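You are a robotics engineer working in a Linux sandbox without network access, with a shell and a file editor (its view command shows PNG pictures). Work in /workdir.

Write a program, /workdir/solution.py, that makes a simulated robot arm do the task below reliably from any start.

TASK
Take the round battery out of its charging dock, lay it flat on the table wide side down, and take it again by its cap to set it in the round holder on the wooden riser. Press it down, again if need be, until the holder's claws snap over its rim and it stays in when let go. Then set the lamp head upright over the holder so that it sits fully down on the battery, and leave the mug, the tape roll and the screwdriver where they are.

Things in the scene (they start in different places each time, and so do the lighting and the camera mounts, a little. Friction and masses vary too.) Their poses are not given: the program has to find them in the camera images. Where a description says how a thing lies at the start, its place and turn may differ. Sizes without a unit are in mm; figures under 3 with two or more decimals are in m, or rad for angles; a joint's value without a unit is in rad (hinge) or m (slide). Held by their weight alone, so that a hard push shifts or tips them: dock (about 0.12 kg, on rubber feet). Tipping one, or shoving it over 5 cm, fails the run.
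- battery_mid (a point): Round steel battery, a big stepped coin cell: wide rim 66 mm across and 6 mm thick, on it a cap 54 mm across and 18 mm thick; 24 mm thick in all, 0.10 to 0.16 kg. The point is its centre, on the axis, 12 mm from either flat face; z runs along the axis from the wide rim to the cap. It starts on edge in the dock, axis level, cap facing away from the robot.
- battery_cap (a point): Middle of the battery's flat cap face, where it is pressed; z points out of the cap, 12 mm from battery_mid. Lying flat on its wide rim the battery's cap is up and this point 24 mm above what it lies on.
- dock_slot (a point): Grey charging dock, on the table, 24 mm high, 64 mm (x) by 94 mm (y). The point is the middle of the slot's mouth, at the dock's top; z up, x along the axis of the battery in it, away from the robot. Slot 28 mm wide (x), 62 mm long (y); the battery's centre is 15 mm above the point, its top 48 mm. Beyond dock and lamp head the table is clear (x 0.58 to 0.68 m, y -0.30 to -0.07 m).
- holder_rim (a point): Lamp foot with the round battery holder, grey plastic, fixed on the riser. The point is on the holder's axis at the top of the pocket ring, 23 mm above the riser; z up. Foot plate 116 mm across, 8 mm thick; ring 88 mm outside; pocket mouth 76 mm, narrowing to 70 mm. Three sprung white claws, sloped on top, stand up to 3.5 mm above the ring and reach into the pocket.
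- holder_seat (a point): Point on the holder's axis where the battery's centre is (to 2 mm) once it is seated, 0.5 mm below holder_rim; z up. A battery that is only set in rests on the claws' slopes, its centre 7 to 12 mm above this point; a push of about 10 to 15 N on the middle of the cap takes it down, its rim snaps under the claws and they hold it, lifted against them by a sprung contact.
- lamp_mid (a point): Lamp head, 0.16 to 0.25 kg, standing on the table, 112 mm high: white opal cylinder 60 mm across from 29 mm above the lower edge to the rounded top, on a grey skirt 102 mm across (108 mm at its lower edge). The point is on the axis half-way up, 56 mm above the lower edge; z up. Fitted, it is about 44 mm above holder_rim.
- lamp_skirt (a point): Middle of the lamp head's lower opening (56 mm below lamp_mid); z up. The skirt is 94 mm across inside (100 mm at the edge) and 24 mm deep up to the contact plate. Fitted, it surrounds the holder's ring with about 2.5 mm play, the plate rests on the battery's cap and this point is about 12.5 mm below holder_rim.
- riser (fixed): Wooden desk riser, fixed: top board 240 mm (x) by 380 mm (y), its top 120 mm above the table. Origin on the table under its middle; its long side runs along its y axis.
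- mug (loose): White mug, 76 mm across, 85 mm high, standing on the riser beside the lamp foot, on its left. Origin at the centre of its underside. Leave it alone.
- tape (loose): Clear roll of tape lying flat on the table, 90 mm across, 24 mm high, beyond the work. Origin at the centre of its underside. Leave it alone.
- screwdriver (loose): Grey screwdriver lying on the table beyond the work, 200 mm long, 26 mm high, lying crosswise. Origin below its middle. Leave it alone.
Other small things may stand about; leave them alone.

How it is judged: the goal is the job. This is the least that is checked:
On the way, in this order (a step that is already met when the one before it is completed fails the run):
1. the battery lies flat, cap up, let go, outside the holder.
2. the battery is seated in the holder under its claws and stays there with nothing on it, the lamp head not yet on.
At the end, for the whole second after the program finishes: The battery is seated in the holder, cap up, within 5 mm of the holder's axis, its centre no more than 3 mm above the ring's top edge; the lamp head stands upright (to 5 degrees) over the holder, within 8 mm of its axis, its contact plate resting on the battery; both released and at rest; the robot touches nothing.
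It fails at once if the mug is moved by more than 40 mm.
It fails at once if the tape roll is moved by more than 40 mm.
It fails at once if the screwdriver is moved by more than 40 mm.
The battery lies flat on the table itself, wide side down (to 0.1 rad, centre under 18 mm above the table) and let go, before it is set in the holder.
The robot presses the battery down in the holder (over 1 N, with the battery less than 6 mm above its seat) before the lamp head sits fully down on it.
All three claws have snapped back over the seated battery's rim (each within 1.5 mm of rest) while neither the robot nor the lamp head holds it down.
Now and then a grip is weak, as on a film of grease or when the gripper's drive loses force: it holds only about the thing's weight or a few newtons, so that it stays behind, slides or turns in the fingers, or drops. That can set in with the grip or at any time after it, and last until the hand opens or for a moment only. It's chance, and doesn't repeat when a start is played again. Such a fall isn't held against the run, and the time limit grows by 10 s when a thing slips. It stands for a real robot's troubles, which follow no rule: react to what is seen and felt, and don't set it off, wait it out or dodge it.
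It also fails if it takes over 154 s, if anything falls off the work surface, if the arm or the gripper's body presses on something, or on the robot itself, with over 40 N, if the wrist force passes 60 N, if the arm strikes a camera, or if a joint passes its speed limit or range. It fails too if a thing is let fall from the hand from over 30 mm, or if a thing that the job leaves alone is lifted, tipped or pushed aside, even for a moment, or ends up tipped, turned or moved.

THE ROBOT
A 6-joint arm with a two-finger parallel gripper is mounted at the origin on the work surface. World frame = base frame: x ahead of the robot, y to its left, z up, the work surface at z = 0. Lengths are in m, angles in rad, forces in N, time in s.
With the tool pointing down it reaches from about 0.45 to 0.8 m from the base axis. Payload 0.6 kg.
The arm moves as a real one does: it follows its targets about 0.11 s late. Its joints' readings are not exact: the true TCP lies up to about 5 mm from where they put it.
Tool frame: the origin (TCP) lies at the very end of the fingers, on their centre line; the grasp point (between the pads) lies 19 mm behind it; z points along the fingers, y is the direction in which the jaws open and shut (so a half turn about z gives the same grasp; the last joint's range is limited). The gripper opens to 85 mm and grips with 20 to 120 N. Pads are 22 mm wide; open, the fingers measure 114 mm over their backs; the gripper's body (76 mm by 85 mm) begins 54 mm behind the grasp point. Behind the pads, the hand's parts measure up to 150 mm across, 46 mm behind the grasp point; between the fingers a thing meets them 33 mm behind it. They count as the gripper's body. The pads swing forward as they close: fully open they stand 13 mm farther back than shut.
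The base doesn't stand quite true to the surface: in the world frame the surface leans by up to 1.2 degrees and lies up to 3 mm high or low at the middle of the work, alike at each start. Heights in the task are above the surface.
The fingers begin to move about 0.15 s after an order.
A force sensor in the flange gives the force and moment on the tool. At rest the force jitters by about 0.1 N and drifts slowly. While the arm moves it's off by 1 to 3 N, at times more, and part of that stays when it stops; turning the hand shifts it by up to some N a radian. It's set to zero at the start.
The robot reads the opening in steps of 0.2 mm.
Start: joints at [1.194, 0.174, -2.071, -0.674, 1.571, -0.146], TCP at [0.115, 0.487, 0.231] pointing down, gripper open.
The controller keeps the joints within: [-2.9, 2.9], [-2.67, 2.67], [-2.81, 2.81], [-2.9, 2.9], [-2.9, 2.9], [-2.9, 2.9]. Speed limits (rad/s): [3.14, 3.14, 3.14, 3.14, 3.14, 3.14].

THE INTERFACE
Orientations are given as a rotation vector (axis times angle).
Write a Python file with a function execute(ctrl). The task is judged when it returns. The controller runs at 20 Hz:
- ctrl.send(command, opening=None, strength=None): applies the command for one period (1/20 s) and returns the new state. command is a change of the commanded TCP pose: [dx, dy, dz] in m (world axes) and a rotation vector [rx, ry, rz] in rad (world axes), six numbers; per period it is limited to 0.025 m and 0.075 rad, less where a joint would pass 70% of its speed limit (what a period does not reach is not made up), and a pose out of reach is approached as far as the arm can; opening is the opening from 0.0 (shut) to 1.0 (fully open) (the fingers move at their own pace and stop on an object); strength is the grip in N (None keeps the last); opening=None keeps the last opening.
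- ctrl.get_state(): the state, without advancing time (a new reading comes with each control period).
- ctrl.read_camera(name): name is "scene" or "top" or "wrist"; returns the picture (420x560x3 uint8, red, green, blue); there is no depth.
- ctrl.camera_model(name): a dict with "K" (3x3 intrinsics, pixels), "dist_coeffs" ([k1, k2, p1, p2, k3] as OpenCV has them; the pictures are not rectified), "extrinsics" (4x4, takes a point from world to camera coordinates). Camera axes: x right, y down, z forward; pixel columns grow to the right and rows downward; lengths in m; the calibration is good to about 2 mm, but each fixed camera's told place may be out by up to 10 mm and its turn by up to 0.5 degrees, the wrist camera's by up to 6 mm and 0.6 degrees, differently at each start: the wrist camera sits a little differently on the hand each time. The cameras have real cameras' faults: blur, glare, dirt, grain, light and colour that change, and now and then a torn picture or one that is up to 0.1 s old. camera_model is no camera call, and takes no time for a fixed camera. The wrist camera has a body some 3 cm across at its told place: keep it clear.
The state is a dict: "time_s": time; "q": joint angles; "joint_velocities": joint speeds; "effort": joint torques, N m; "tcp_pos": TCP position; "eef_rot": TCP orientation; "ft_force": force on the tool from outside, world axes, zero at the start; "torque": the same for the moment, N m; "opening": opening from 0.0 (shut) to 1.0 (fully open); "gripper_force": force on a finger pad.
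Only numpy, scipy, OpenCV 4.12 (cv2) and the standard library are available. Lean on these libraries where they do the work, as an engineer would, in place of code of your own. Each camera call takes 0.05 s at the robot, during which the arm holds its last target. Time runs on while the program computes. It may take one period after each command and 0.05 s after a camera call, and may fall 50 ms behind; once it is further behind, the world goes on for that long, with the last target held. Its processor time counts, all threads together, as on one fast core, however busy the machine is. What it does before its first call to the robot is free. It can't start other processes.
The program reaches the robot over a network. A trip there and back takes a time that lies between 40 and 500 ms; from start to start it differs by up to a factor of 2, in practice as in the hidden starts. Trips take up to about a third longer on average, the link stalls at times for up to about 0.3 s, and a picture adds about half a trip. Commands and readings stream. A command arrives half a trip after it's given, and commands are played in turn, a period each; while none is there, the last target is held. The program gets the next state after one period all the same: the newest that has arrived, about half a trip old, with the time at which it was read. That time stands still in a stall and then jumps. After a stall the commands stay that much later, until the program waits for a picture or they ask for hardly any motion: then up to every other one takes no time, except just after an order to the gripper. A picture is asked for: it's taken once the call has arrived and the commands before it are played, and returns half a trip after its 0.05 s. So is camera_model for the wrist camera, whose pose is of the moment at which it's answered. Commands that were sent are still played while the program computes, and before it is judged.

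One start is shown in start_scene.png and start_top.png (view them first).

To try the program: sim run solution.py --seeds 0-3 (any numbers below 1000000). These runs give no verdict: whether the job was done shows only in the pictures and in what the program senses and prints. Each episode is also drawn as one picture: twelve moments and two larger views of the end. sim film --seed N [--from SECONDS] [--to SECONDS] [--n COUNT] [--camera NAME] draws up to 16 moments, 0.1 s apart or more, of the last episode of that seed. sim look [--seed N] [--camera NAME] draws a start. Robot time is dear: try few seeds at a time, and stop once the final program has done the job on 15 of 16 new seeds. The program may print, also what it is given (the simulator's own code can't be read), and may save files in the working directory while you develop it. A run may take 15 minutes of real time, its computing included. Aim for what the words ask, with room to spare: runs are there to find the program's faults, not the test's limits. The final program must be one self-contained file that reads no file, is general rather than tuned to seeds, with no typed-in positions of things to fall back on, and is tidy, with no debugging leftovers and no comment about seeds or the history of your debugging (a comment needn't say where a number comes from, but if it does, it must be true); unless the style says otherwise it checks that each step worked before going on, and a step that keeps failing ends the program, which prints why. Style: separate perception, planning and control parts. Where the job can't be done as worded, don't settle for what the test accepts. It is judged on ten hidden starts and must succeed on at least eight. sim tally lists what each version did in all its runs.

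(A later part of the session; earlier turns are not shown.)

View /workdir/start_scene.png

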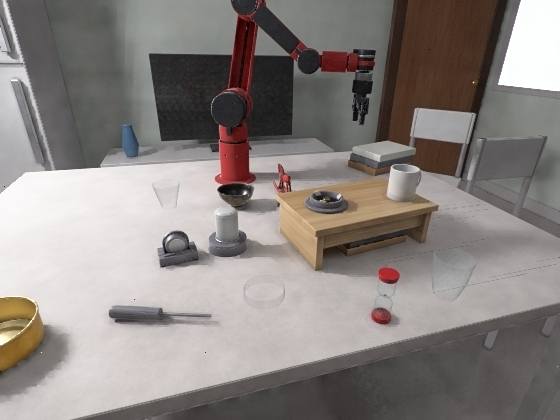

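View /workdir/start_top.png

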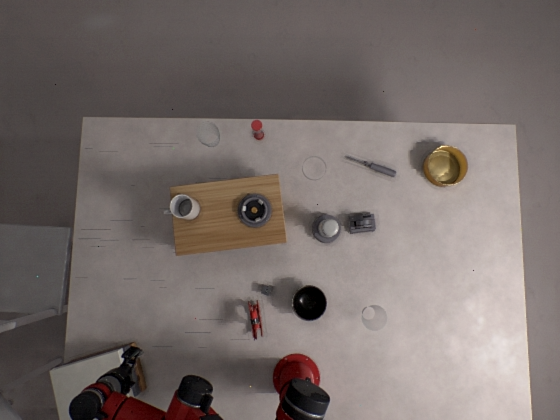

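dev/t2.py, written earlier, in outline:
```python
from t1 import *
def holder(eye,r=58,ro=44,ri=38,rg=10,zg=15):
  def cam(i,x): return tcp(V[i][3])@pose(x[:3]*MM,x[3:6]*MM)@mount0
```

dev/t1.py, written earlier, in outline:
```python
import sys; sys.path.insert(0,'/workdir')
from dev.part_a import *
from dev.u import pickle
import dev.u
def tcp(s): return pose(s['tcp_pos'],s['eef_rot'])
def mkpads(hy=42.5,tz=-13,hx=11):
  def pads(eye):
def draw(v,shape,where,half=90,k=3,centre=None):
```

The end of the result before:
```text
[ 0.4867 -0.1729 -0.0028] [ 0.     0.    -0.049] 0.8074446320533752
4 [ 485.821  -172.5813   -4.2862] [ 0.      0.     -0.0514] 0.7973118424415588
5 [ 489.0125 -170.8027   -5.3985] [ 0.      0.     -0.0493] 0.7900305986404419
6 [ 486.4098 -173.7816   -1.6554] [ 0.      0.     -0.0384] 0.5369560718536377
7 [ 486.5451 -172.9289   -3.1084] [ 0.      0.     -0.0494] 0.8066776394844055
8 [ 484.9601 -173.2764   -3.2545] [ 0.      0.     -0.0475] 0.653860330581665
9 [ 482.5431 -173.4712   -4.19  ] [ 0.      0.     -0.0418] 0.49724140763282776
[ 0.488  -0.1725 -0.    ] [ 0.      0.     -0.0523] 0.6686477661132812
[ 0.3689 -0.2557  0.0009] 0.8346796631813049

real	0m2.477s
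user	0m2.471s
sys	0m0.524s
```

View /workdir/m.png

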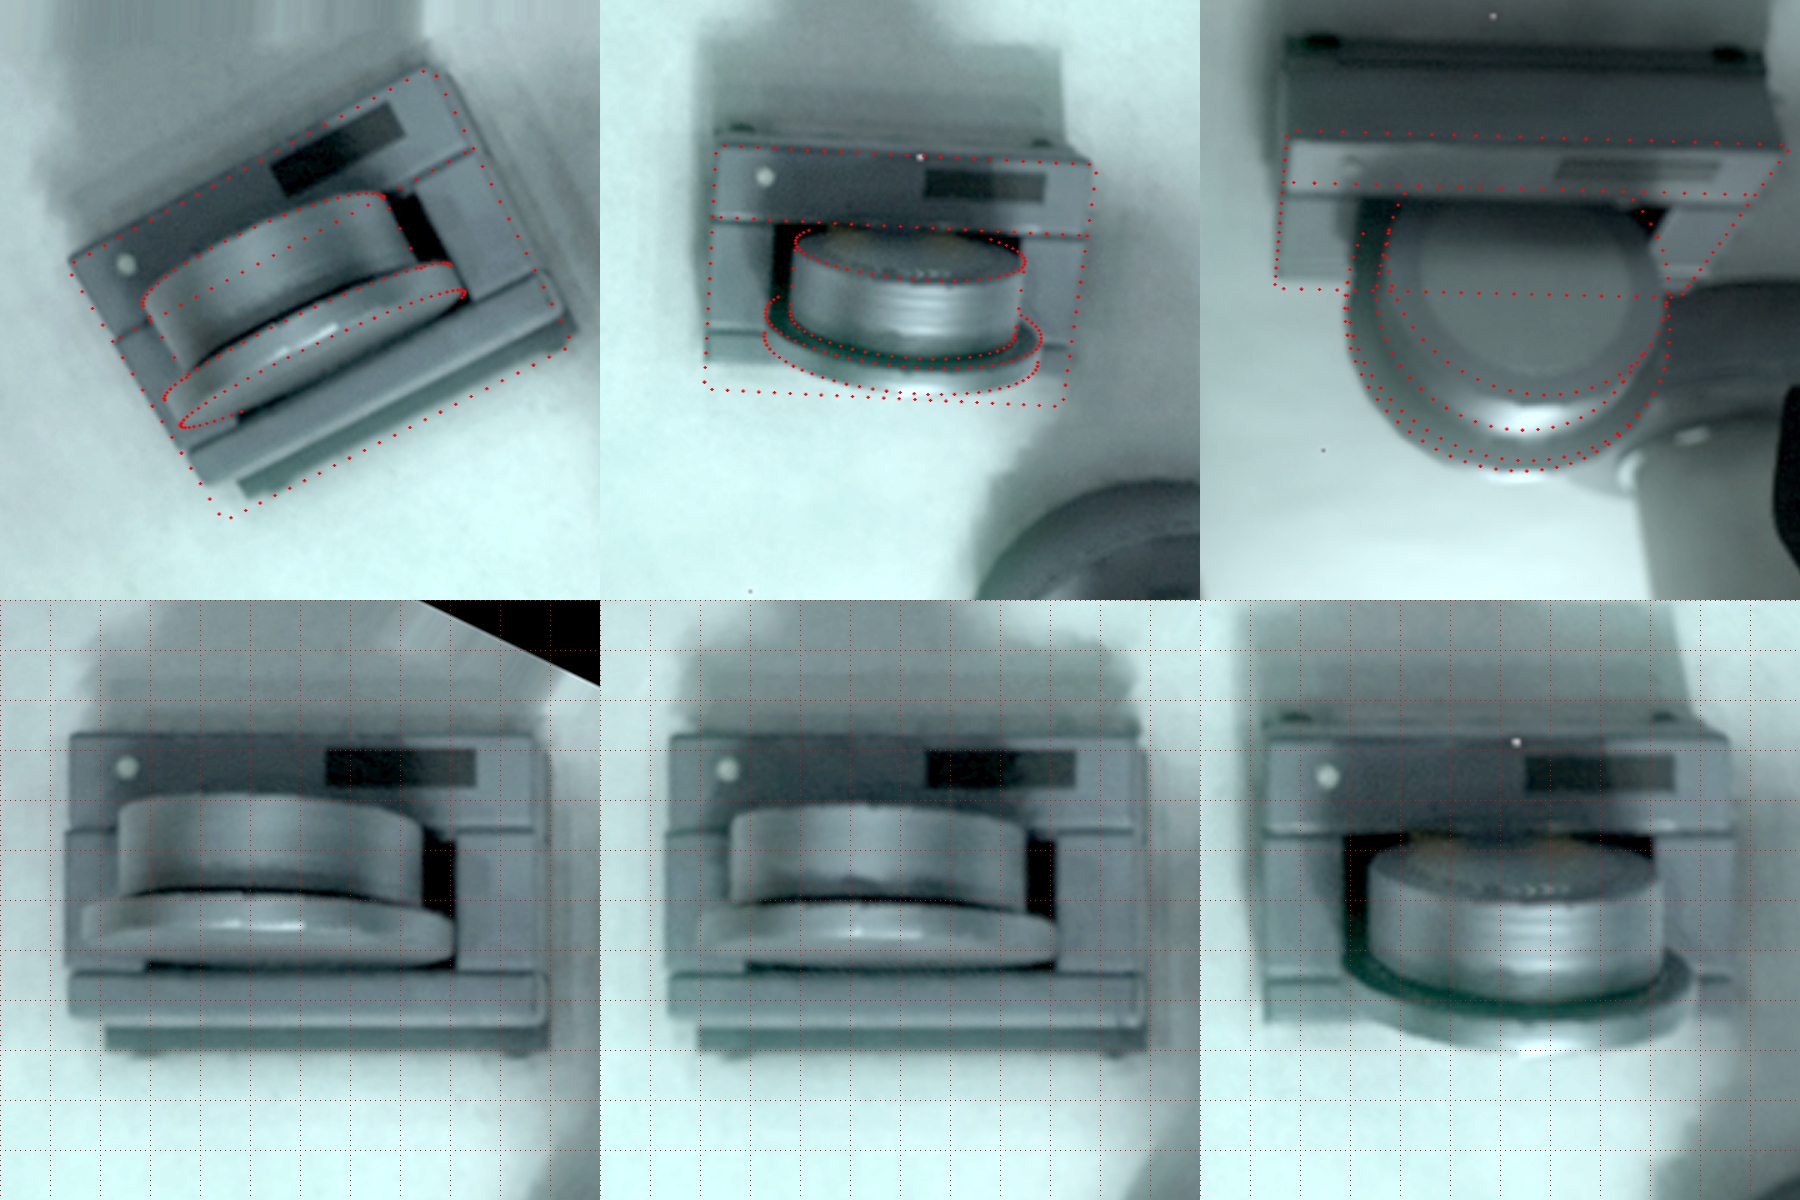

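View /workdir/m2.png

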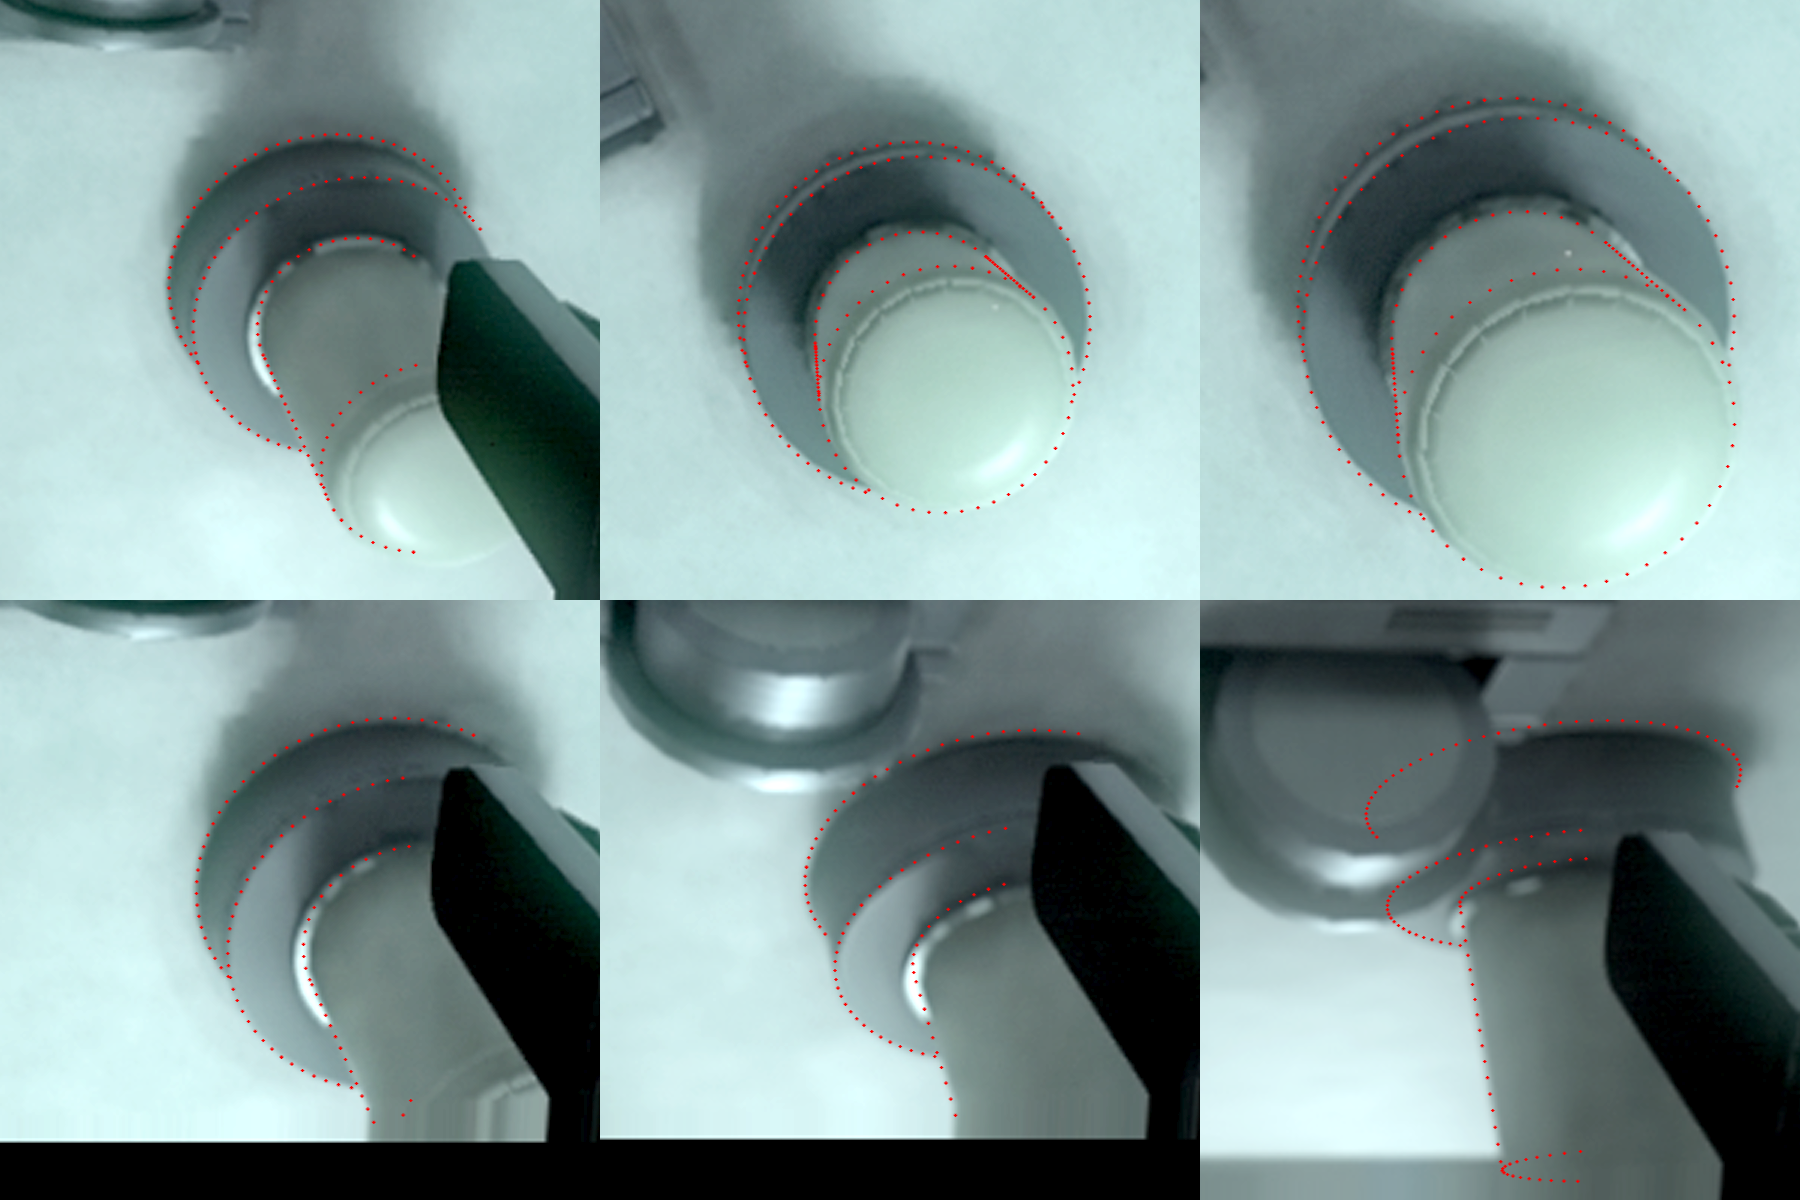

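```bash
cd /workdir; cat > dev/t5.py <<'E'
from t2 import *
DB=pose(Z*.039,Y*np.pi/2)
def hb(r,eye): return past_cylinder(past_cylinder(r,eye,RIM_RADIUS,-.012,-.006),eye,CAP_RADIUS,-.006,.012)
def dk(r,eye):
    r=moved(DB,hb(moved(inverse(DB),r),apply(inverse(DB),eye)))
    return past_box(r,eye,(-.024,-.047,0),(.032,.047,.024))
def lp(r,eye): return past_cylinder(past_cylinder(r,eye,.051,0,.028),eye,.03,.029,.103)
def hd(r,eye): return past_cylinder(past_cylinder(r,eye,.058,0,.008),eye,.044,0,.023)
T=.024
G=[('foot',0,lambda e:hd(circle(.058,.008),e),Z),('footb',0,lambda e:hd(circle(.058,.0),e),Z),('ro',0,lambda e:circle(.044,.023),Z),('ri',0,lambda e:circle(.038,.023),Z),('gold',0,lambda e:circle(.0103,.0175,-1,.0015),Z),
('front',1,lambda e:dk(line((.032,-.045,T),(.032,.045,T),X),e),Z),('back',1,lambda e:dk(line((-.024,-.045,T),(-.024,.045,T),-X),e),Z),
('slot',1,lambda e:dk(line((.014,-.045,T),(.014,.045,T),X),e),Z),
('sides',1,lambda e:dk(np.vstack([line((-.022,s*.047,T),(.03,s*.047,T),s*Y,0,.002) for s in(-1,1)]),e),Z),
('lab',1,lambda e:dk(rectangle((.0215,-.035),(.029,-.005),T,1,.002),e),Z),
('rimb',1,lambda e:dk(moved(DB,circle(.033,-.012,0,.002)),e),X),('rimt',1,lambda e:dk(moved(DB,circle(.033,-.006,0,.002)),e),X),
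('capb',1,lambda e:dk(moved(DB,circle(.027,-.006,0,.002)),e),X),('capt',1,lambda e:dk(moved(DB,circle(.027,.012,0,.002)),e),X),
('sk0',2,lambda e:lp(circle(.054,0),e),Z),('sk1',2,lambda e:lp(circle(.051,.028),e),Z),('col',2,lambda e:lp(circle(.032,.030),e),Z),('top',2,lambda e:circle(.03,.103),Z),('fl',2,lambda e:flanks(.03,.035,.1,e),Z)]
use=[range(4),range(4,10),(4,5,6,7)]
P0=np.array([[.5826,.2,.121],[.488,-.1725,0],[.3689,-.2557,.001]])
def obj(k,x): return pose(P0[k]+x[6+3*k:9+3*k]*MM,[x[15]*MM,x[16]*MM,0])@turn(Z,(-.05+x[17]*MM)*(k==1))
def cam(i,x): return tcp(V[i][3])@pose(x[:3]*MM,x[3:6]*MM)@mount0
def adj(r,g,x):
    r=r.copy(); r[:,:3]+=r[:,6:9]*x[18+2*g]*MM+G[g][3]*x[19+2*g]*MM; return r
x=np.zeros(18+2*len(G)); x[:2]=3
for it,reach in enumerate((4,3,3,2,2)):
    M=[]
    for g,(n,k,sh,ax) in enumerate(G):
        for i in use[k]:
            vs[i].camera=cam(i,x); f=lambda e:adj(sh(e),g,x)
            rows=vs[i].edges(f,obj(k,x))[0]; m=vs[i].match(f,obj(k,x),reach); M.append((g,i,adj(rows,g,-x),m))
    def res(x):
        o=[x[:3]/3,x[3:6]/4,x[15:17]/15,x[18:]/.5]; C=[cam(i,x) for i in range(10)]; O=[obj(k,x) for k in range(3)]
        for g,i,rows,(p,f,n,q) in M:
            vs[i].camera=C[i]; o.append(((vs[i].project(apply(O[G[g][1]],adj(rows,g,x)[:,:3]))-f)*n).sum(1)*q**.5)
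        return np.concatenate(o)
    x=least_squares(res,x,loss='soft_l1',f_scale=.7,max_nfev=8).x; print(x[:18],res(x).std())
for g in range(len(G)): print(G[g][0],x[18+2*g:20+2*g],np.mean(np.concatenate([m[3][3] for m in M if m[0]==g])).round(2))
print([place(obj(k,x))*1e3 for k in range(3)])
def padm(g):
  hy,tz,xb,xt=g*MM
  return lambda eye:np.vstack([r for sd,l in((-1,.016),(1,.028)) for r in [line((7*MM,sd*hy,tz),(-7*MM,sd*hy,tz),Z,1,MM*.99),line((-xb,sd*hy,tz-4*MM),(-xb,sd*hy,tz-l),-X,1,MM*.99),line((xt,sd*(hy+.002),tz),(xt,sd*(hy+.006),tz),Z,1,MM/3.05)]])
for i in (0,4,10):
  v=View(V[i][1],V[i][2],pose(x[:3]*MM,x[3:6]*MM)@mount0); pads=padm(np.array([42.6,-14.5,11.1,8.5]))
  w=search(v,pads,[pose(Z*z*MM) for z in range(-10,11,2)],10*MM,.5*MM); w,q=refine([v],pads,w,[.005]*3+[.001,.001,.002]); print(place(w)*1e3,q)
E
time python3 dev/t5.py
```

```text
[ 2.8395  3.0126 -0.1712  0.0363  2.6784 -5.7486  0.151   0.2495  1.457   0.442   0.4067  1.3606  0.8593 -0.0126  1.3848  4.6598  3.0383  4.364 ] 1.071469321849316
[ 2.7538  2.8941 -1.1584 -1.0872  3.5214 -7.3146  0.2004  0.2983  2.6838  0.5421  0.4864  2.7192  1.0235 -0.1401  2.6922  6.0108  1.7583  2.573 ] 0.8307122817335703
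[ 2.8572  2.8519 -1.5201 -1.2581  3.6681 -7.8772  0.2355  0.2807  2.7825  0.7029  0.5455  2.9995  1.1114 -0.2242  2.9605  6.8438  1.2843  2.1132] 0.7769080097178107
[ 2.8913  2.8122 -1.5429 -1.4103  3.6947 -7.9667  0.247   0.2864  2.7128  0.7697  0.5747  3.0198  1.1909 -0.2239  2.9919  7.3339  0.1971  2.3631] 0.6607572926997185
[ 2.9023  2.812  -1.5478 -1.3757  3.6736 -7.98    0.2538  0.2892  2.7032  0.7755  0.5744  3.0269  1.1914 -0.2203  2.9647  7.3602  0.066   2.3744] 0.6591853889200298
foot [-0.2038 -1.7664] 0.87
footb [-0.4168  0.2453] 0.88
ro [-0.6589 -0.0618] 0.84
ri [-0.0311 -0.016 ] 0.72
gold [-0.4881  0.2814] 0.98
front [ 0.4338 -1.3644] 0.93
back [-0.1775 -0.0482] 0.92
slot [-0.2132 -0.2725] 0.96
sides [-1.1479  1.1336] 0.81
lab [0.0859 0.0092] 0.99
rimb [-0.8051 -0.6991] 0.85
rimt [-0.6175 -1.056 ] 0.92
capb [-0.5259  0.8876] 0.89
capt [-0.3327 -1.2071] 0.93
sk0 [-0.2351  0.0605] 0.9
sk1 [-0.4793 -1.0232] 0.95
col [0.8734 0.674 ] 0.87
top [-0.4574 -0.0391] 0.74
fl [ 0.4325 -0.0002] 0.9
[array([582.8538, 200.2892, 123.7032]), array([ 488.7755, -171.9256,    3.0269]), array([ 370.0914, -255.9203,    3.9647])]
[ 1.2897 -0.1875 -1.2499] 0.9973567724227905
[ 1.4096 -0.14   -1.0913] 0.8896652460098267
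[ 1.1986 -0.1658 -1.2208] 0.9983553290367126

real	0m5.913s
user	0m13.979s
sys	0m0.296s
```

```bash
cd /workdir; cat > dev/part_b.py <<'E'


# Sizes that the task does not give (chamfers, label, collar, pad outline) were
# measured in wrist camera pictures.

def sampled(*parts):
    return np.vstack(parts)


PAD_EDGES = sampled(*[part for side, seen in ((-1, 16 * MM), (1, 28 * MM)) for part in (
    line((7 * MM, side * 42.6 * MM, -15 * MM), (-7 * MM, side * 42.6 * MM, -15 * MM), Z, 1, MM),
    line((-9.8 * MM, side * 42.6 * MM, -19 * MM), (-9.8 * MM, side * 42.6 * MM, -15 * MM - seen), -X, 1, MM),
    line((9.8 * MM, side * 44.6 * MM, -15 * MM), (9.8 * MM, side * 48.6 * MM, -15 * MM), Z, 1, MM / 3))])
BATTERY_EDGES = sampled(circle(32.4 * MM, -11.8 * MM, 0, 3 * MM), circle(32.5 * MM, -6.4 * MM, 0, 3 * MM),
                        circle(26.6 * MM, -5.6 * MM, 0, 3 * MM), circle(26.7 * MM, 11.5 * MM, 0, 3 * MM))
DOCK_EDGES = sampled(rectangle((-24 * MM, -46.4 * MM), (32 * MM, 46.4 * MM), DOCK_HEIGHT),
                     line((14 * MM, -45 * MM, DOCK_HEIGHT), (14 * MM, 45 * MM, DOCK_HEIGHT), X),
                     rectangle((21.5 * MM, -35 * MM), (29 * MM, -5 * MM), DOCK_HEIGHT, 1, 3 * MM))
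DOCK_FOOTPRINT = rectangle((-32 * MM, -47 * MM), (32 * MM, 47 * MM), 2 * MM, 1)
FOOT_EDGES = sampled(circle(57.7 * MM, 7 * MM), circle(57.7 * MM, 0), circle(43.5 * MM, RING_HEIGHT))
POCKET_EDGES = sampled(circle(38 * MM, RING_HEIGHT), circle(9.9 * MM, 18 * MM, -1, 2 * MM))
LAMP_EDGES = sampled(circle(53.8 * MM, 0, 1), circle(50.6 * MM, 27.5 * MM), circle(32.8 * MM, 30.5 * MM),
                     circle(29.7 * MM, 103 * MM))
RISER_EDGES = rectangle((-0.12, -0.19), (0.12, 0.19), 0, 0, 10 * MM)
BATTERY_IN_DOCK = pose(DOCKED_HEIGHT * Z, Y * np.pi / 2)


def past_battery(rows, eye):
    step = RIM_THICKNESS - BATTERY_HALF
    rows = past_cylinder(rows, eye, 32.4 * MM, -11.8 * MM, step - 0.4 * MM)
    return past_cylinder(rows, eye, 26.6 * MM, step, 11.5 * MM)


def pads_shape(eye):
    """The open gripper's pads, in the tool frame."""
    return PAD_EDGES


def battery_shape(eye):
    """Origin at the centre, z towards the cap."""
    return past_battery(sampled(BATTERY_EDGES, flanks(CAP_RADIUS, -5 * MM, 11 * MM, eye)), eye)


def dock_shape(eye):
    """The dock with the battery in it; origin on the table under the slot's middle."""
    to_battery = inverse(BATTERY_IN_DOCK)
    battery_eye = apply(to_battery, eye)
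    rows = sampled(battery_shape(battery_eye), past_battery(moved(to_battery, DOCK_EDGES), battery_eye))
    return past_box(moved(BATTERY_IN_DOCK, rows), eye, (-24 * MM, -46 * MM, 0), (32 * MM, 46 * MM, DOCK_HEIGHT))


def far_dock_shape(eye):
    """From afar the dock's dark outline on the table shows best."""
    footprint = past_box(DOCK_FOOTPRINT, eye, (-32 * MM, -47 * MM, 2 * MM), (32 * MM, 47 * MM, DOCK_HEIGHT))
    return sampled(dock_shape(eye)[::2], footprint)


def foot_shape(eye):
    """The lamp foot without its pocket; origin on the riser."""
    rows = past_cylinder(FOOT_EDGES, eye, 57.7 * MM, 0, 7 * MM)
    return past_cylinder(rows, eye, 43.5 * MM, 0, RING_HEIGHT)


def holder_shape(eye):
    """The lamp foot with its empty pocket."""
    return sampled(foot_shape(eye), POCKET_EDGES)


def lamp_shape(eye):
    """Origin in the middle of the skirt's lower opening."""
    rows = sampled(LAMP_EDGES, flanks(30.2 * MM, 35 * MM, 100 * MM, eye), flanks(51 * MM, 6 * MM, 26 * MM, eye, 1))
    return past_cylinder(past_cylinder(rows, eye, 50.6 * MM, 0, 27.5 * MM), eye, 29.7 * MM, 0, 103 * MM)


def riser_shape(eye):
    """The top board's outline; origin in its middle."""
    return RISER_EDGES


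def scan(views, shape, turns, height, region, count=3):
    """The likeliest poses of a shape anywhere in a level region, from the fixed cameras.

    The cameras' told poses are rough, so each one's evidence counts for the neighbourhood too.
    """
    step, cells = 4 * MM, 30
    (x0, y0), (x1, y1) = region
    tile = step * cells
    xs, ys = np.arange(x0, x1, tile), np.arange(y0, y1, tile)
    shifts = grid((tile - step) / 2, step)
    maps = np.array([[np.block([[
        view.score(shape, pose((x + (tile - step) / 2, y + (tile - step) / 2, height)) @ turned, shifts)
        .reshape(cells, cells) for y in ys] for x in xs]) for turned in turns] for view in views])
    total = maps[0] + maximum_filter(maps[1:], (1, 1, 13, 13)).sum(0)
    found = []
    for _ in range(count):
        k, i, j = np.unravel_index(total.argmax(), total.shape)
        found.append((pose((x0 + i * step, y0 + j * step, height)) @ turns[k], total[k, i, j] / len(views)))
        total[:, max(i - 12, 0):i + 13, max(j - 12, 0):j + 13] = 0
    return found
E
cat dev/part_a.py dev/part_b.py > dev/lib.py; cat > dev/t6.py <<'E'
from t1 import D,draw,sheet,tcp
from lib import *
import time
ims=[]
for s,d in enumerate(D):
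    vs=[View(*d[n],inverse(d[n][1]['extrinsics'])) for n in('top','scene')]
    t=time.process_time()
    reg=((.28,-.55),(.75,.4))
    H=scan(vs,holder_shape,[pose()],.12,reg); La=scan(vs,lamp_shape,[pose()],0,reg); Do=scan(vs,far_dock_shape,[turn(Z,a) for a in np.arange(-.9,.91,.3)],0,reg)
    h=H[0][0]; R=search(vs[0],riser_shape,[h@turn(Z,a)@pose(Y*.06) for a in np.arange(-.4,.41,.025)],.09,.004)
    print(s,round(time.process_time()-t,2),[round(v.floor,4) for v in vs],*[(place(c[0][0])[:2].round(3).tolist(),round(float(heading(c[0][0][:,0])),1),[round(float(x[1]),2) for x in c[:2]]) for c in(H,La,Do)])
    v=vs[0]; im=cv2.resize(v.image,None,fx=2,fy=2)
    for sh,w in((holder_shape,h),(lamp_shape,La[0][0]),(dock_shape,Do[0][0]),(riser_shape,R)):
        for p in v.edges(sh,w)[1][::2]: cv2.circle(im,tuple((p*2+.5).round().astype(int)),1,(255,0,0),-1)
    ims.append(cv2.resize(im[260:640,260:860],None,fx=.75,fy=.75,interpolation=cv2.INTER_AREA))
sheet('m.png',ims,4)
E
OMP_NUM_THREADS=1 python3 dev/t6.py
```

View /workdir/m.png

```text
0 3.37 [0.0077, 0.0153] ([0.676, 0.126], 0.0, [0.77, 0.59]) ([0.432, -0.054], 0.0, [0.8, 0.63]) ([0.492, -0.226], -0.0, [0.77, 0.64])
1 2.83 [0.0079, 0.0123] ([0.576, 0.222], 0.0, [0.92, 0.61]) ([0.364, -0.242], 0.0, [0.83, 0.67]) ([0.504, -0.154], -0.0, [0.71, 0.64])
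2 2.78 [0.0123, 0.0116] ([0.656, 0.182], 0.0, [0.9, 0.67]) ([0.464, -0.022], 0.0, [0.88, 0.64]) ([0.508, -0.29], 0.3, [0.74, 0.62])
3 2.94 [0.0088, 0.0107] ([0.464, 0.222], 0.0, [0.9, 0.59]) ([0.508, -0.25], 0.0, [0.78, 0.7]) ([0.436, -0.054], 0.3, [0.72, 0.64])
4 2.93 [0.0081, 0.0117] ([0.536, 0.278], 0.0, [0.87, 0.73]) ([0.484, -0.33], 0.0, [0.78, 0.68]) ([0.508, -0.11], -0.3, [0.75, 0.65])
5 2.8 [0.0073, 0.0198] ([0.612, 0.178], 0.0, [0.89, 0.56]) ([0.408, -0.146], 0.0, [0.78, 0.64]) ([0.564, -0.358], 0.3, [0.73, 0.61])
6 2.84 [0.0135, 0.0117] ([0.564, 0.262], 0.0, [0.84, 0.71]) ([0.536, -0.022], 0.0, [0.9, 0.66]) ([0.396, -0.246], 0.3, [0.79, 0.63])
7 2.76 [0.0082, 0.0133] ([0.576, 0.33], 0.0, [0.89, 0.73]) ([0.56, -0.41], 0.0, [0.77, 0.65]) ([0.412, -0.242], -0.0, [0.75, 0.62])
8 2.8 [0.0088, 0.0093] ([0.488, 0.31], 0.0, [0.9, 0.64]) ([0.28, -0.042], 0.0, [0.72, 0.72]) ([0.452, -0.094], -0.0, [0.76, 0.67])
9 2.96 [0.011, 0.0112] ([0.56, 0.174], 0.0, [0.9, 0.68]) ([0.528, -0.21], 0.0, [0.79, 0.67]) ([0.312, -0.034], -0.3, [0.66, 0.6])
10 2.85 [0.0086, 0.0118] ([0.584, 0.142], 0.0, [0.94, 0.7]) ([0.42, -0.39], 0.0, [0.8, 0.68]) ([0.392, -0.162], -0.0, [0.79, 0.63])
11 2.8 [0.0062, 0.0124] ([0.484, 0.21], 0.0, [0.91, 0.7]) ([0.572, 0.386], 0.0, [0.67, 0.64]) ([0.52, -0.21], 0.3, [0.73, 0.66])
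12 2.84 [0.0086, 0.0108] ([0.504, 0.114], 0.0, [0.89, 0.66]) ([0.552, -0.074], 0.0, [0.87, 0.68]) ([0.388, -0.262], -0.0, [0.73, 0.67])
13 2.75 [0.0135, 0.0117] ([0.58, 0.166], 0.0, [0.91, 0.65]) ([0.504, -0.134], 0.0, [0.83, 0.67]) ([0.452, -0.434], -0.0, [0.7, 0.63])
14 2.66 [0.0087, 0.0177] ([0.648, 0.226], 0.0, [0.89, 0.69]) ([0.58, -0.23], 0.0, [0.79, 0.65]) ([0.408, -0.174], -0.3, [0.73, 0.62])
15 2.72 [0.0088, 0.0125] ([0.548, 0.166], 0.0, [0.89, 0.66]) ([0.568, -0.434], 0.0, [0.81, 0.67]) ([0.408, -0.166], -0.0, [0.76, 0.72])
16 2.64 [0.012, 0.0107] ([0.628, 0.15], 0.0, [0.86, 0.57]) ([0.48, -0.154], 0.0, [0.85, 0.63]) ([0.58, -0.238], 0.6, [0.68, 0.58])
17 2.78 [0.0081, 0.0108] ([0.568, 0.186], 0.0, [0.92, 0.7]) ([0.424, -0.386], 0.0, [0.72, 0.68]) ([0.448, -0.134], -0.3, [0.81, 0.68])
18 2.72 [0.0071, 0.0122] ([0.512, 0.262], 0.0, [0.88, 0.64]) ([0.42, -0.41], 0.0, [0.76, 0.68]) ([0.548, -0.042], -0.3, [0.8, 0.66])
19 2.71 [0.008, 0.0109] ([0.56, 0.25], 0.0, [0.88, 0.76]) ([0.464, -0.406], 0.0, [0.78, 0.7]) ([0.468, -0.022], 0.3, [0.8, 0.67])
```

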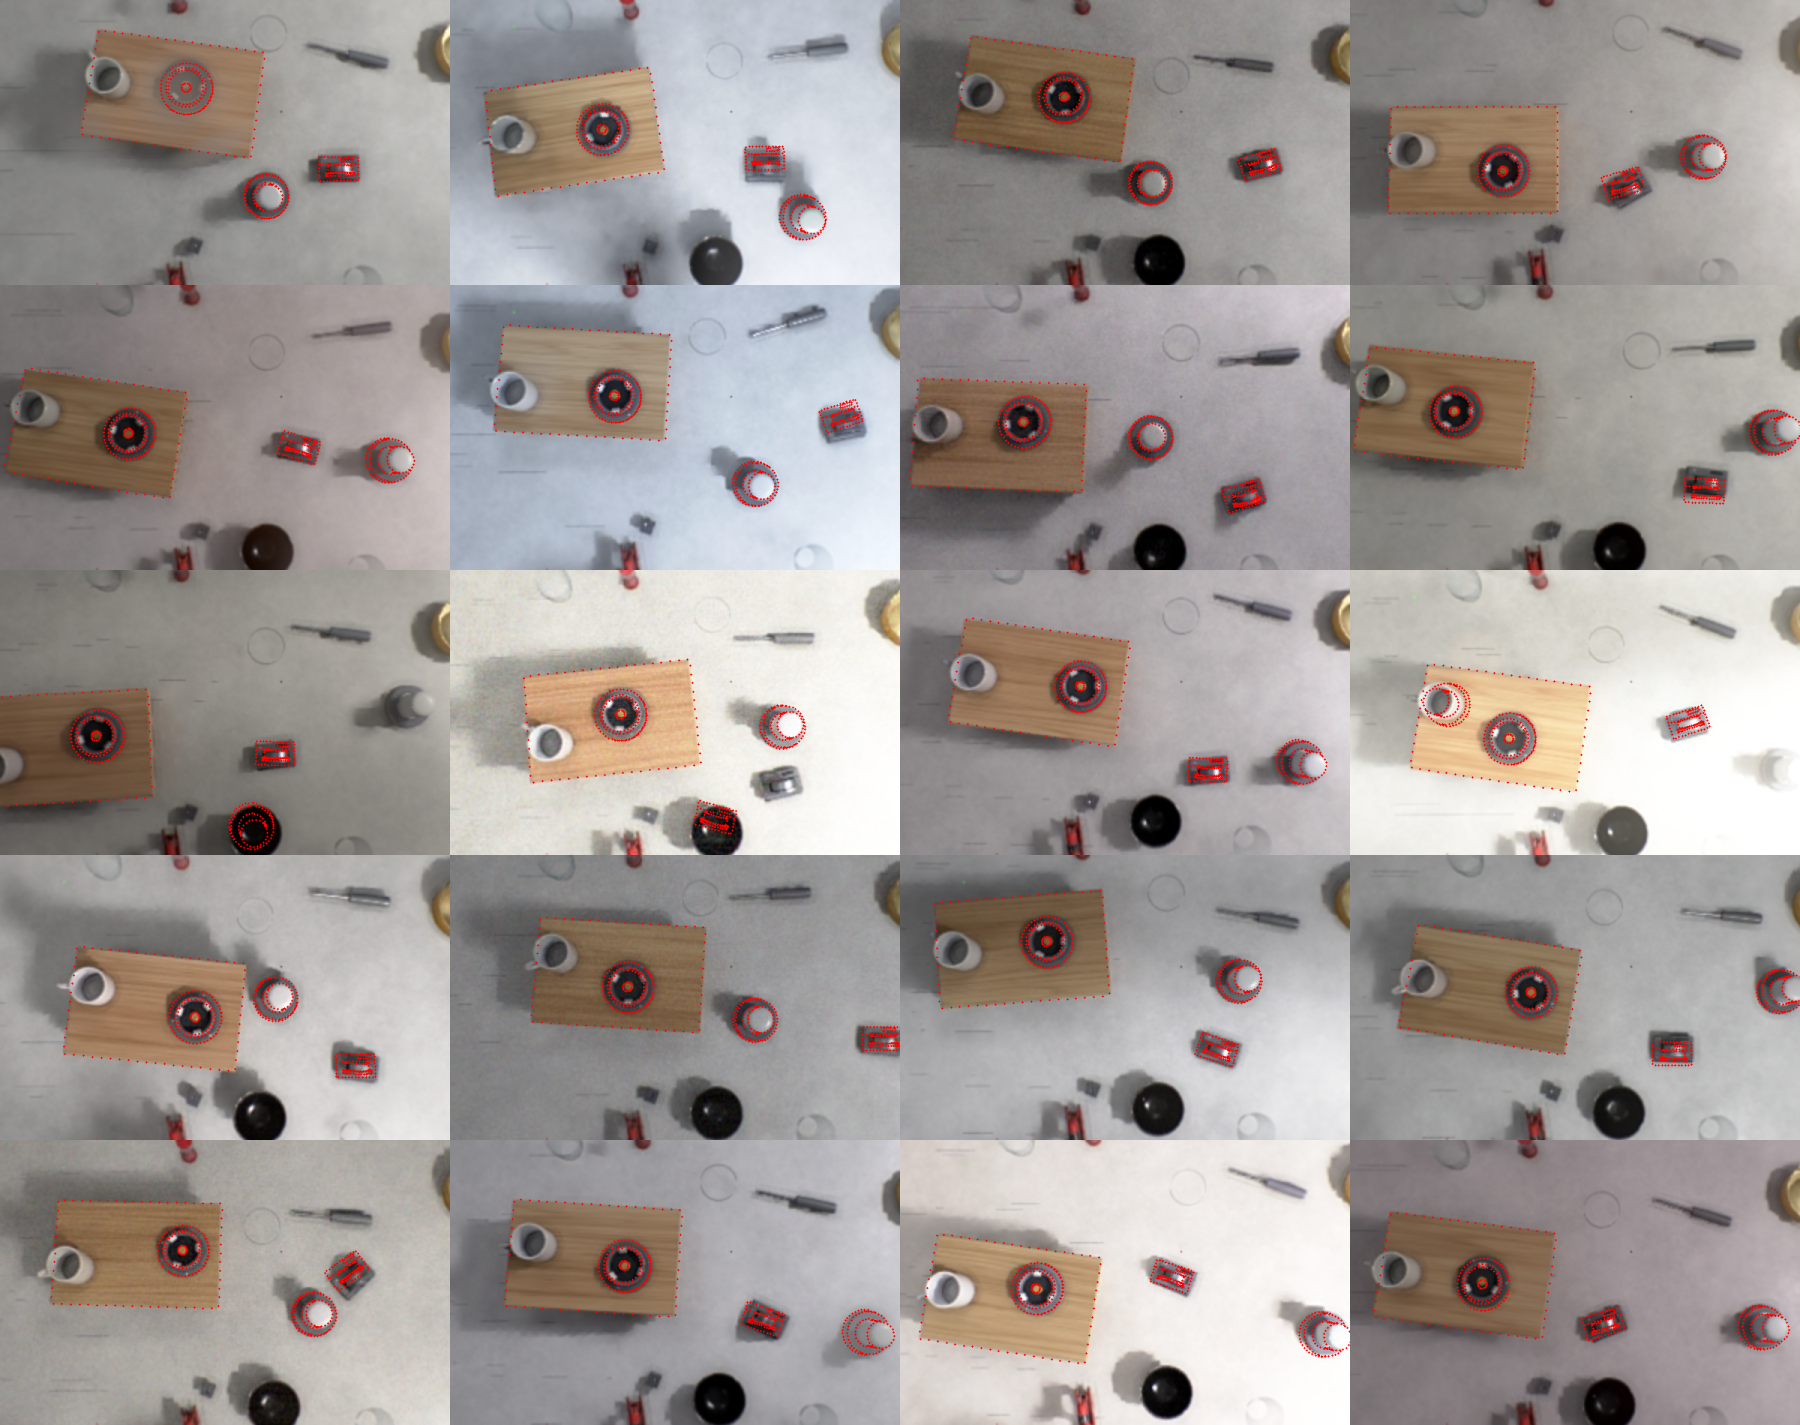

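```bash
cd /workdir; python3 - <<'E'
s=open('dev/part_b.py').read()
i=s.index('def scan(')
s=s[:i]+'''def scan(views, shape, turns, height, allowed, count=3):
    """The likeliest poses of a shape at a height in the fixed cameras, the best first.

    allowed tells for points whether the thing can be there. The cameras' told poses
    are rough, so the further views vote for a whole neighbourhood.
    """
    step, cells = 4 * MM, 25
    shifts = grid(step * (cells - 1) / 2, step)
    xs, ys = np.arange(0.33, 0.8, step * cells), np.arange(-0.55, 0.56, step * cells)
    spots = np.zeros((len(xs) * cells, len(ys) * cells, 3))
    scores = np.zeros((len(views), len(turns)) + spots.shape[:2])
    for (i, x), (j, y) in product(enumerate(xs), enumerate(ys)):
        tile = np.s_[i * cells:(i + 1) * cells, j * cells:(j + 1) * cells]
        spots[tile] = (shifts + (x, y, height)).reshape(cells, cells, 3)
        if allowed(spots[tile]).any():
            for (v, view), (t, turned) in product(enumerate(views), enumerate(turns)):
                scores[v, t][tile] = view.score(shape, pose((x, y, height)) @ turned, shifts).reshape(cells, cells)
    total = (scores[0] + maximum_filter(scores[1:], (1, 1, 13, 13)).sum(0)) * allowed(spots)
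    found = []
    for _ in range(count):
        t, i, j = np.unravel_index(total.argmax(), total.shape)
        found.append((pose(spots[i, j]) @ turns[t], total[t, i, j]/2))
        total[:, norm(spots - spots[i, j], axis=2) < 60 * MM] = 0
    return found
'''
open('dev/part_b.py','w').write(s)
E
cat dev/part_a.py dev/part_b.py > dev/lib.py; cat > dev/t6.py <<'E'
from t1 import D,draw,sheet,tcp
from lib import *
import time,sys
ask,fl,pw=map(float,sys.argv[1:4])
def contrast(self, pixels, normals, polarity):
        g = cv2.remap(self.gradient, pixels.astype(np.float32), None, cv2.INTER_LINEAR)
        nx, ny = normals.astype(np.float32).T[:, :, None]
        sign = polarity.astype(np.float32)[:, None]
        bright, warm = g[..., 0] * nx + g[..., 2] * ny, g[..., 1] * nx + g[..., 3] * ny
        askew = np.abs(g[..., 0] * ny - g[..., 2] * nx)
        bright = np.where(sign == 0, np.sqrt(bright**2+ 0.5 * warm**2), sign * bright)
        sq=np.maximum(bright,0)**2
        return sq/(sq+(ask*askew)**2+(fl*self.floor)**2)
View.evidence=contrast
Mg=[]
for s,d in enumerate(D):
    vs=[View(*d[n],inverse(d[n][1]['extrinsics'])) for n in('top','scene')]
    t=time.process_time()
    reach=lambda p:(abs(norm(p[...,:2],axis=-1)-.6)<.21)
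    H=scan(vs,holder_shape,[pose()],.12,reach)
    h=H[0][0]; R=search(vs[0],riser_shape,[h@turn(Z,a)@pose(Y*.06) for a in np.arange(-.4,.41,.025)],.09,.004)
    free=lambda p:reach(p)&(abs(apply(inverse(R),p)[...,:2])>(.14,.21)).any(-1)&(apply(inverse(R),p)[...,1]<0)
    La=scan(vs,lamp_shape,[pose()],0,free); Do=scan(vs,far_dock_shape,[turn(Z,a) for a in np.arange(-.9,.91,.225)],0,lambda p:free(p)&(norm(p-place(La[0][0]),axis=-1)>.08))
    Mg.append([c[0][1]/c[1][1] for c in (H,La,Do)])
    if pw: print(s,round(time.process_time()-t,2),*[(place(c[0][0])[:2].round(3).tolist(),round(float(heading(c[0][0][:,0])),1),[round(float(x[1]),2) for x in c[:2]]) for c in(H,La,Do)])
print(sys.argv[1:],np.min(Mg,0),np.mean(Mg,0))
E
export OMP_NUM_THREADS=1; python3 dev/t6.py 4 1 1 & python3 dev/t6.py 2 1 0 & python3 dev/t6.py 4 .6 0 & python3 dev/t6.py 4 2 0; wait
```

```text
['4', '2', '0'] [1.4223 1.287  1.2307] [1.8848 1.8717 1.5032]
['4', '.6', '0'] [1.4793 1.3622 1.0762] [1.6348 1.7654 1.221 ]
['2', '1', '0'] [1.3388 1.191  1.099 ] [1.5575 1.5513 1.3435]
0 2.99 ([0.682, 0.126], 0.0, [0.54, 0.36]) ([0.434, -0.058], 0.0, [0.6, 0.32]) ([0.494, -0.23], 0.0, [0.43, 0.3])
1 3.29 ([0.574, 0.218], 0.0, [0.65, 0.34]) ([0.362, -0.242], 0.0, [0.56, 0.3]) ([0.482, -0.15], 0.0, [0.45, 0.32])
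2 3.07 ([0.654, 0.178], 0.0, [0.66, 0.36]) ([0.466, -0.022], 0.0, [0.62, 0.31]) ([0.486, -0.298], 0.2, [0.52, 0.44])
3 3.15 ([0.466, 0.218], 0.0, [0.63, 0.34]) ([0.51, -0.25], 0.0, [0.55, 0.31]) ([0.434, -0.062], 0.4, [0.38, 0.29])
4 3.67 ([0.534, 0.278], 0.0, [0.59, 0.37]) ([0.482, -0.33], 0.0, [0.52, 0.28]) ([0.466, -0.102], -0.2, [0.49, 0.37])
5 3.21 ([0.614, 0.174], 0.0, [0.65, 0.35]) ([0.406, -0.146], 0.0, [0.59, 0.37]) ([0.558, -0.354], 0.2, [0.41, 0.31])
6 3.51 ([0.562, 0.262], 0.0, [0.59, 0.36]) ([0.538, -0.026], 0.0, [0.7, 0.29]) ([0.402, -0.246], 0.2, [0.48, 0.34])
7 3.48 ([0.578, 0.33], 0.0, [0.63, 0.37]) ([0.562, -0.414], 0.0, [0.52, 0.32]) ([0.39, -0.218], 0.0, [0.48, 0.43])
8 3.44 ([0.49, 0.31], 0.0, [0.62, 0.38]) ([0.582, -0.422], 0.0, [0.42, 0.28]) ([0.45, -0.094], 0.0, [0.45, 0.39])
9 2.95 ([0.562, 0.17], 0.0, [0.64, 0.36]) ([0.526, -0.21], 0.0, [0.52, 0.26]) ([0.366, -0.182], 0.2, [0.34, 0.28])
10 2.99 ([0.582, 0.138], 0.0, [0.66, 0.4]) ([0.418, -0.394], 0.0, [0.52, 0.26]) ([0.394, -0.166], 0.0, [0.45, 0.35])
11 2.87 ([0.486, 0.206], 0.0, [0.66, 0.4]) ([0.41, -0.422], 0.0, [0.41, 0.31]) ([0.494, -0.214], 0.2, [0.51, 0.42])
12 2.73 ([0.502, 0.114], 0.0, [0.64, 0.39]) ([0.55, -0.074], 0.0, [0.64, 0.33]) ([0.426, -0.262], -0.2, [0.44, 0.34])
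13 2.93 ([0.582, 0.162], 0.0, [0.65, 0.37]) ([0.506, -0.134], 0.0, [0.59, 0.33]) ([0.45, -0.422], -0.2, [0.42, 0.27])
14 3.12 ([0.65, 0.222], 0.0, [0.65, 0.39]) ([0.582, -0.23], 0.0, [0.51, 0.25]) ([0.386, -0.174], -0.2, [0.43, 0.32])
15 3.07 ([0.546, 0.162], 0.0, [0.64, 0.34]) ([0.566, -0.434], 0.0, [0.58, 0.35]) ([0.438, -0.154], 0.0, [0.48, 0.34])
16 3.06 ([0.626, 0.15], 0.0, [0.66, 0.35]) ([0.478, -0.154], 0.0, [0.6, 0.3]) ([0.562, -0.25], 0.7, [0.4, 0.32])
17 3.0 ([0.566, 0.182], 0.0, [0.65, 0.4]) ([0.426, -0.386], 0.0, [0.48, 0.33]) ([0.45, -0.134], -0.5, [0.5, 0.42])
18 3.47 ([0.51, 0.258], 0.0, [0.62, 0.37]) ([0.422, -0.414], 0.0, [0.51, 0.31]) ([0.55, -0.042], -0.5, [0.49, 0.3])
19 3.19 ([0.566, 0.25], 0.0, [0.62, 0.37]) ([0.466, -0.41], 0.0, [0.5, 0.3]) ([0.458, -0.03], 0.4, [0.43, 0.34])
['4', '1', '1'] [1.4813 1.3224 1.1036] [1.7211 1.8048 1.3118]
```

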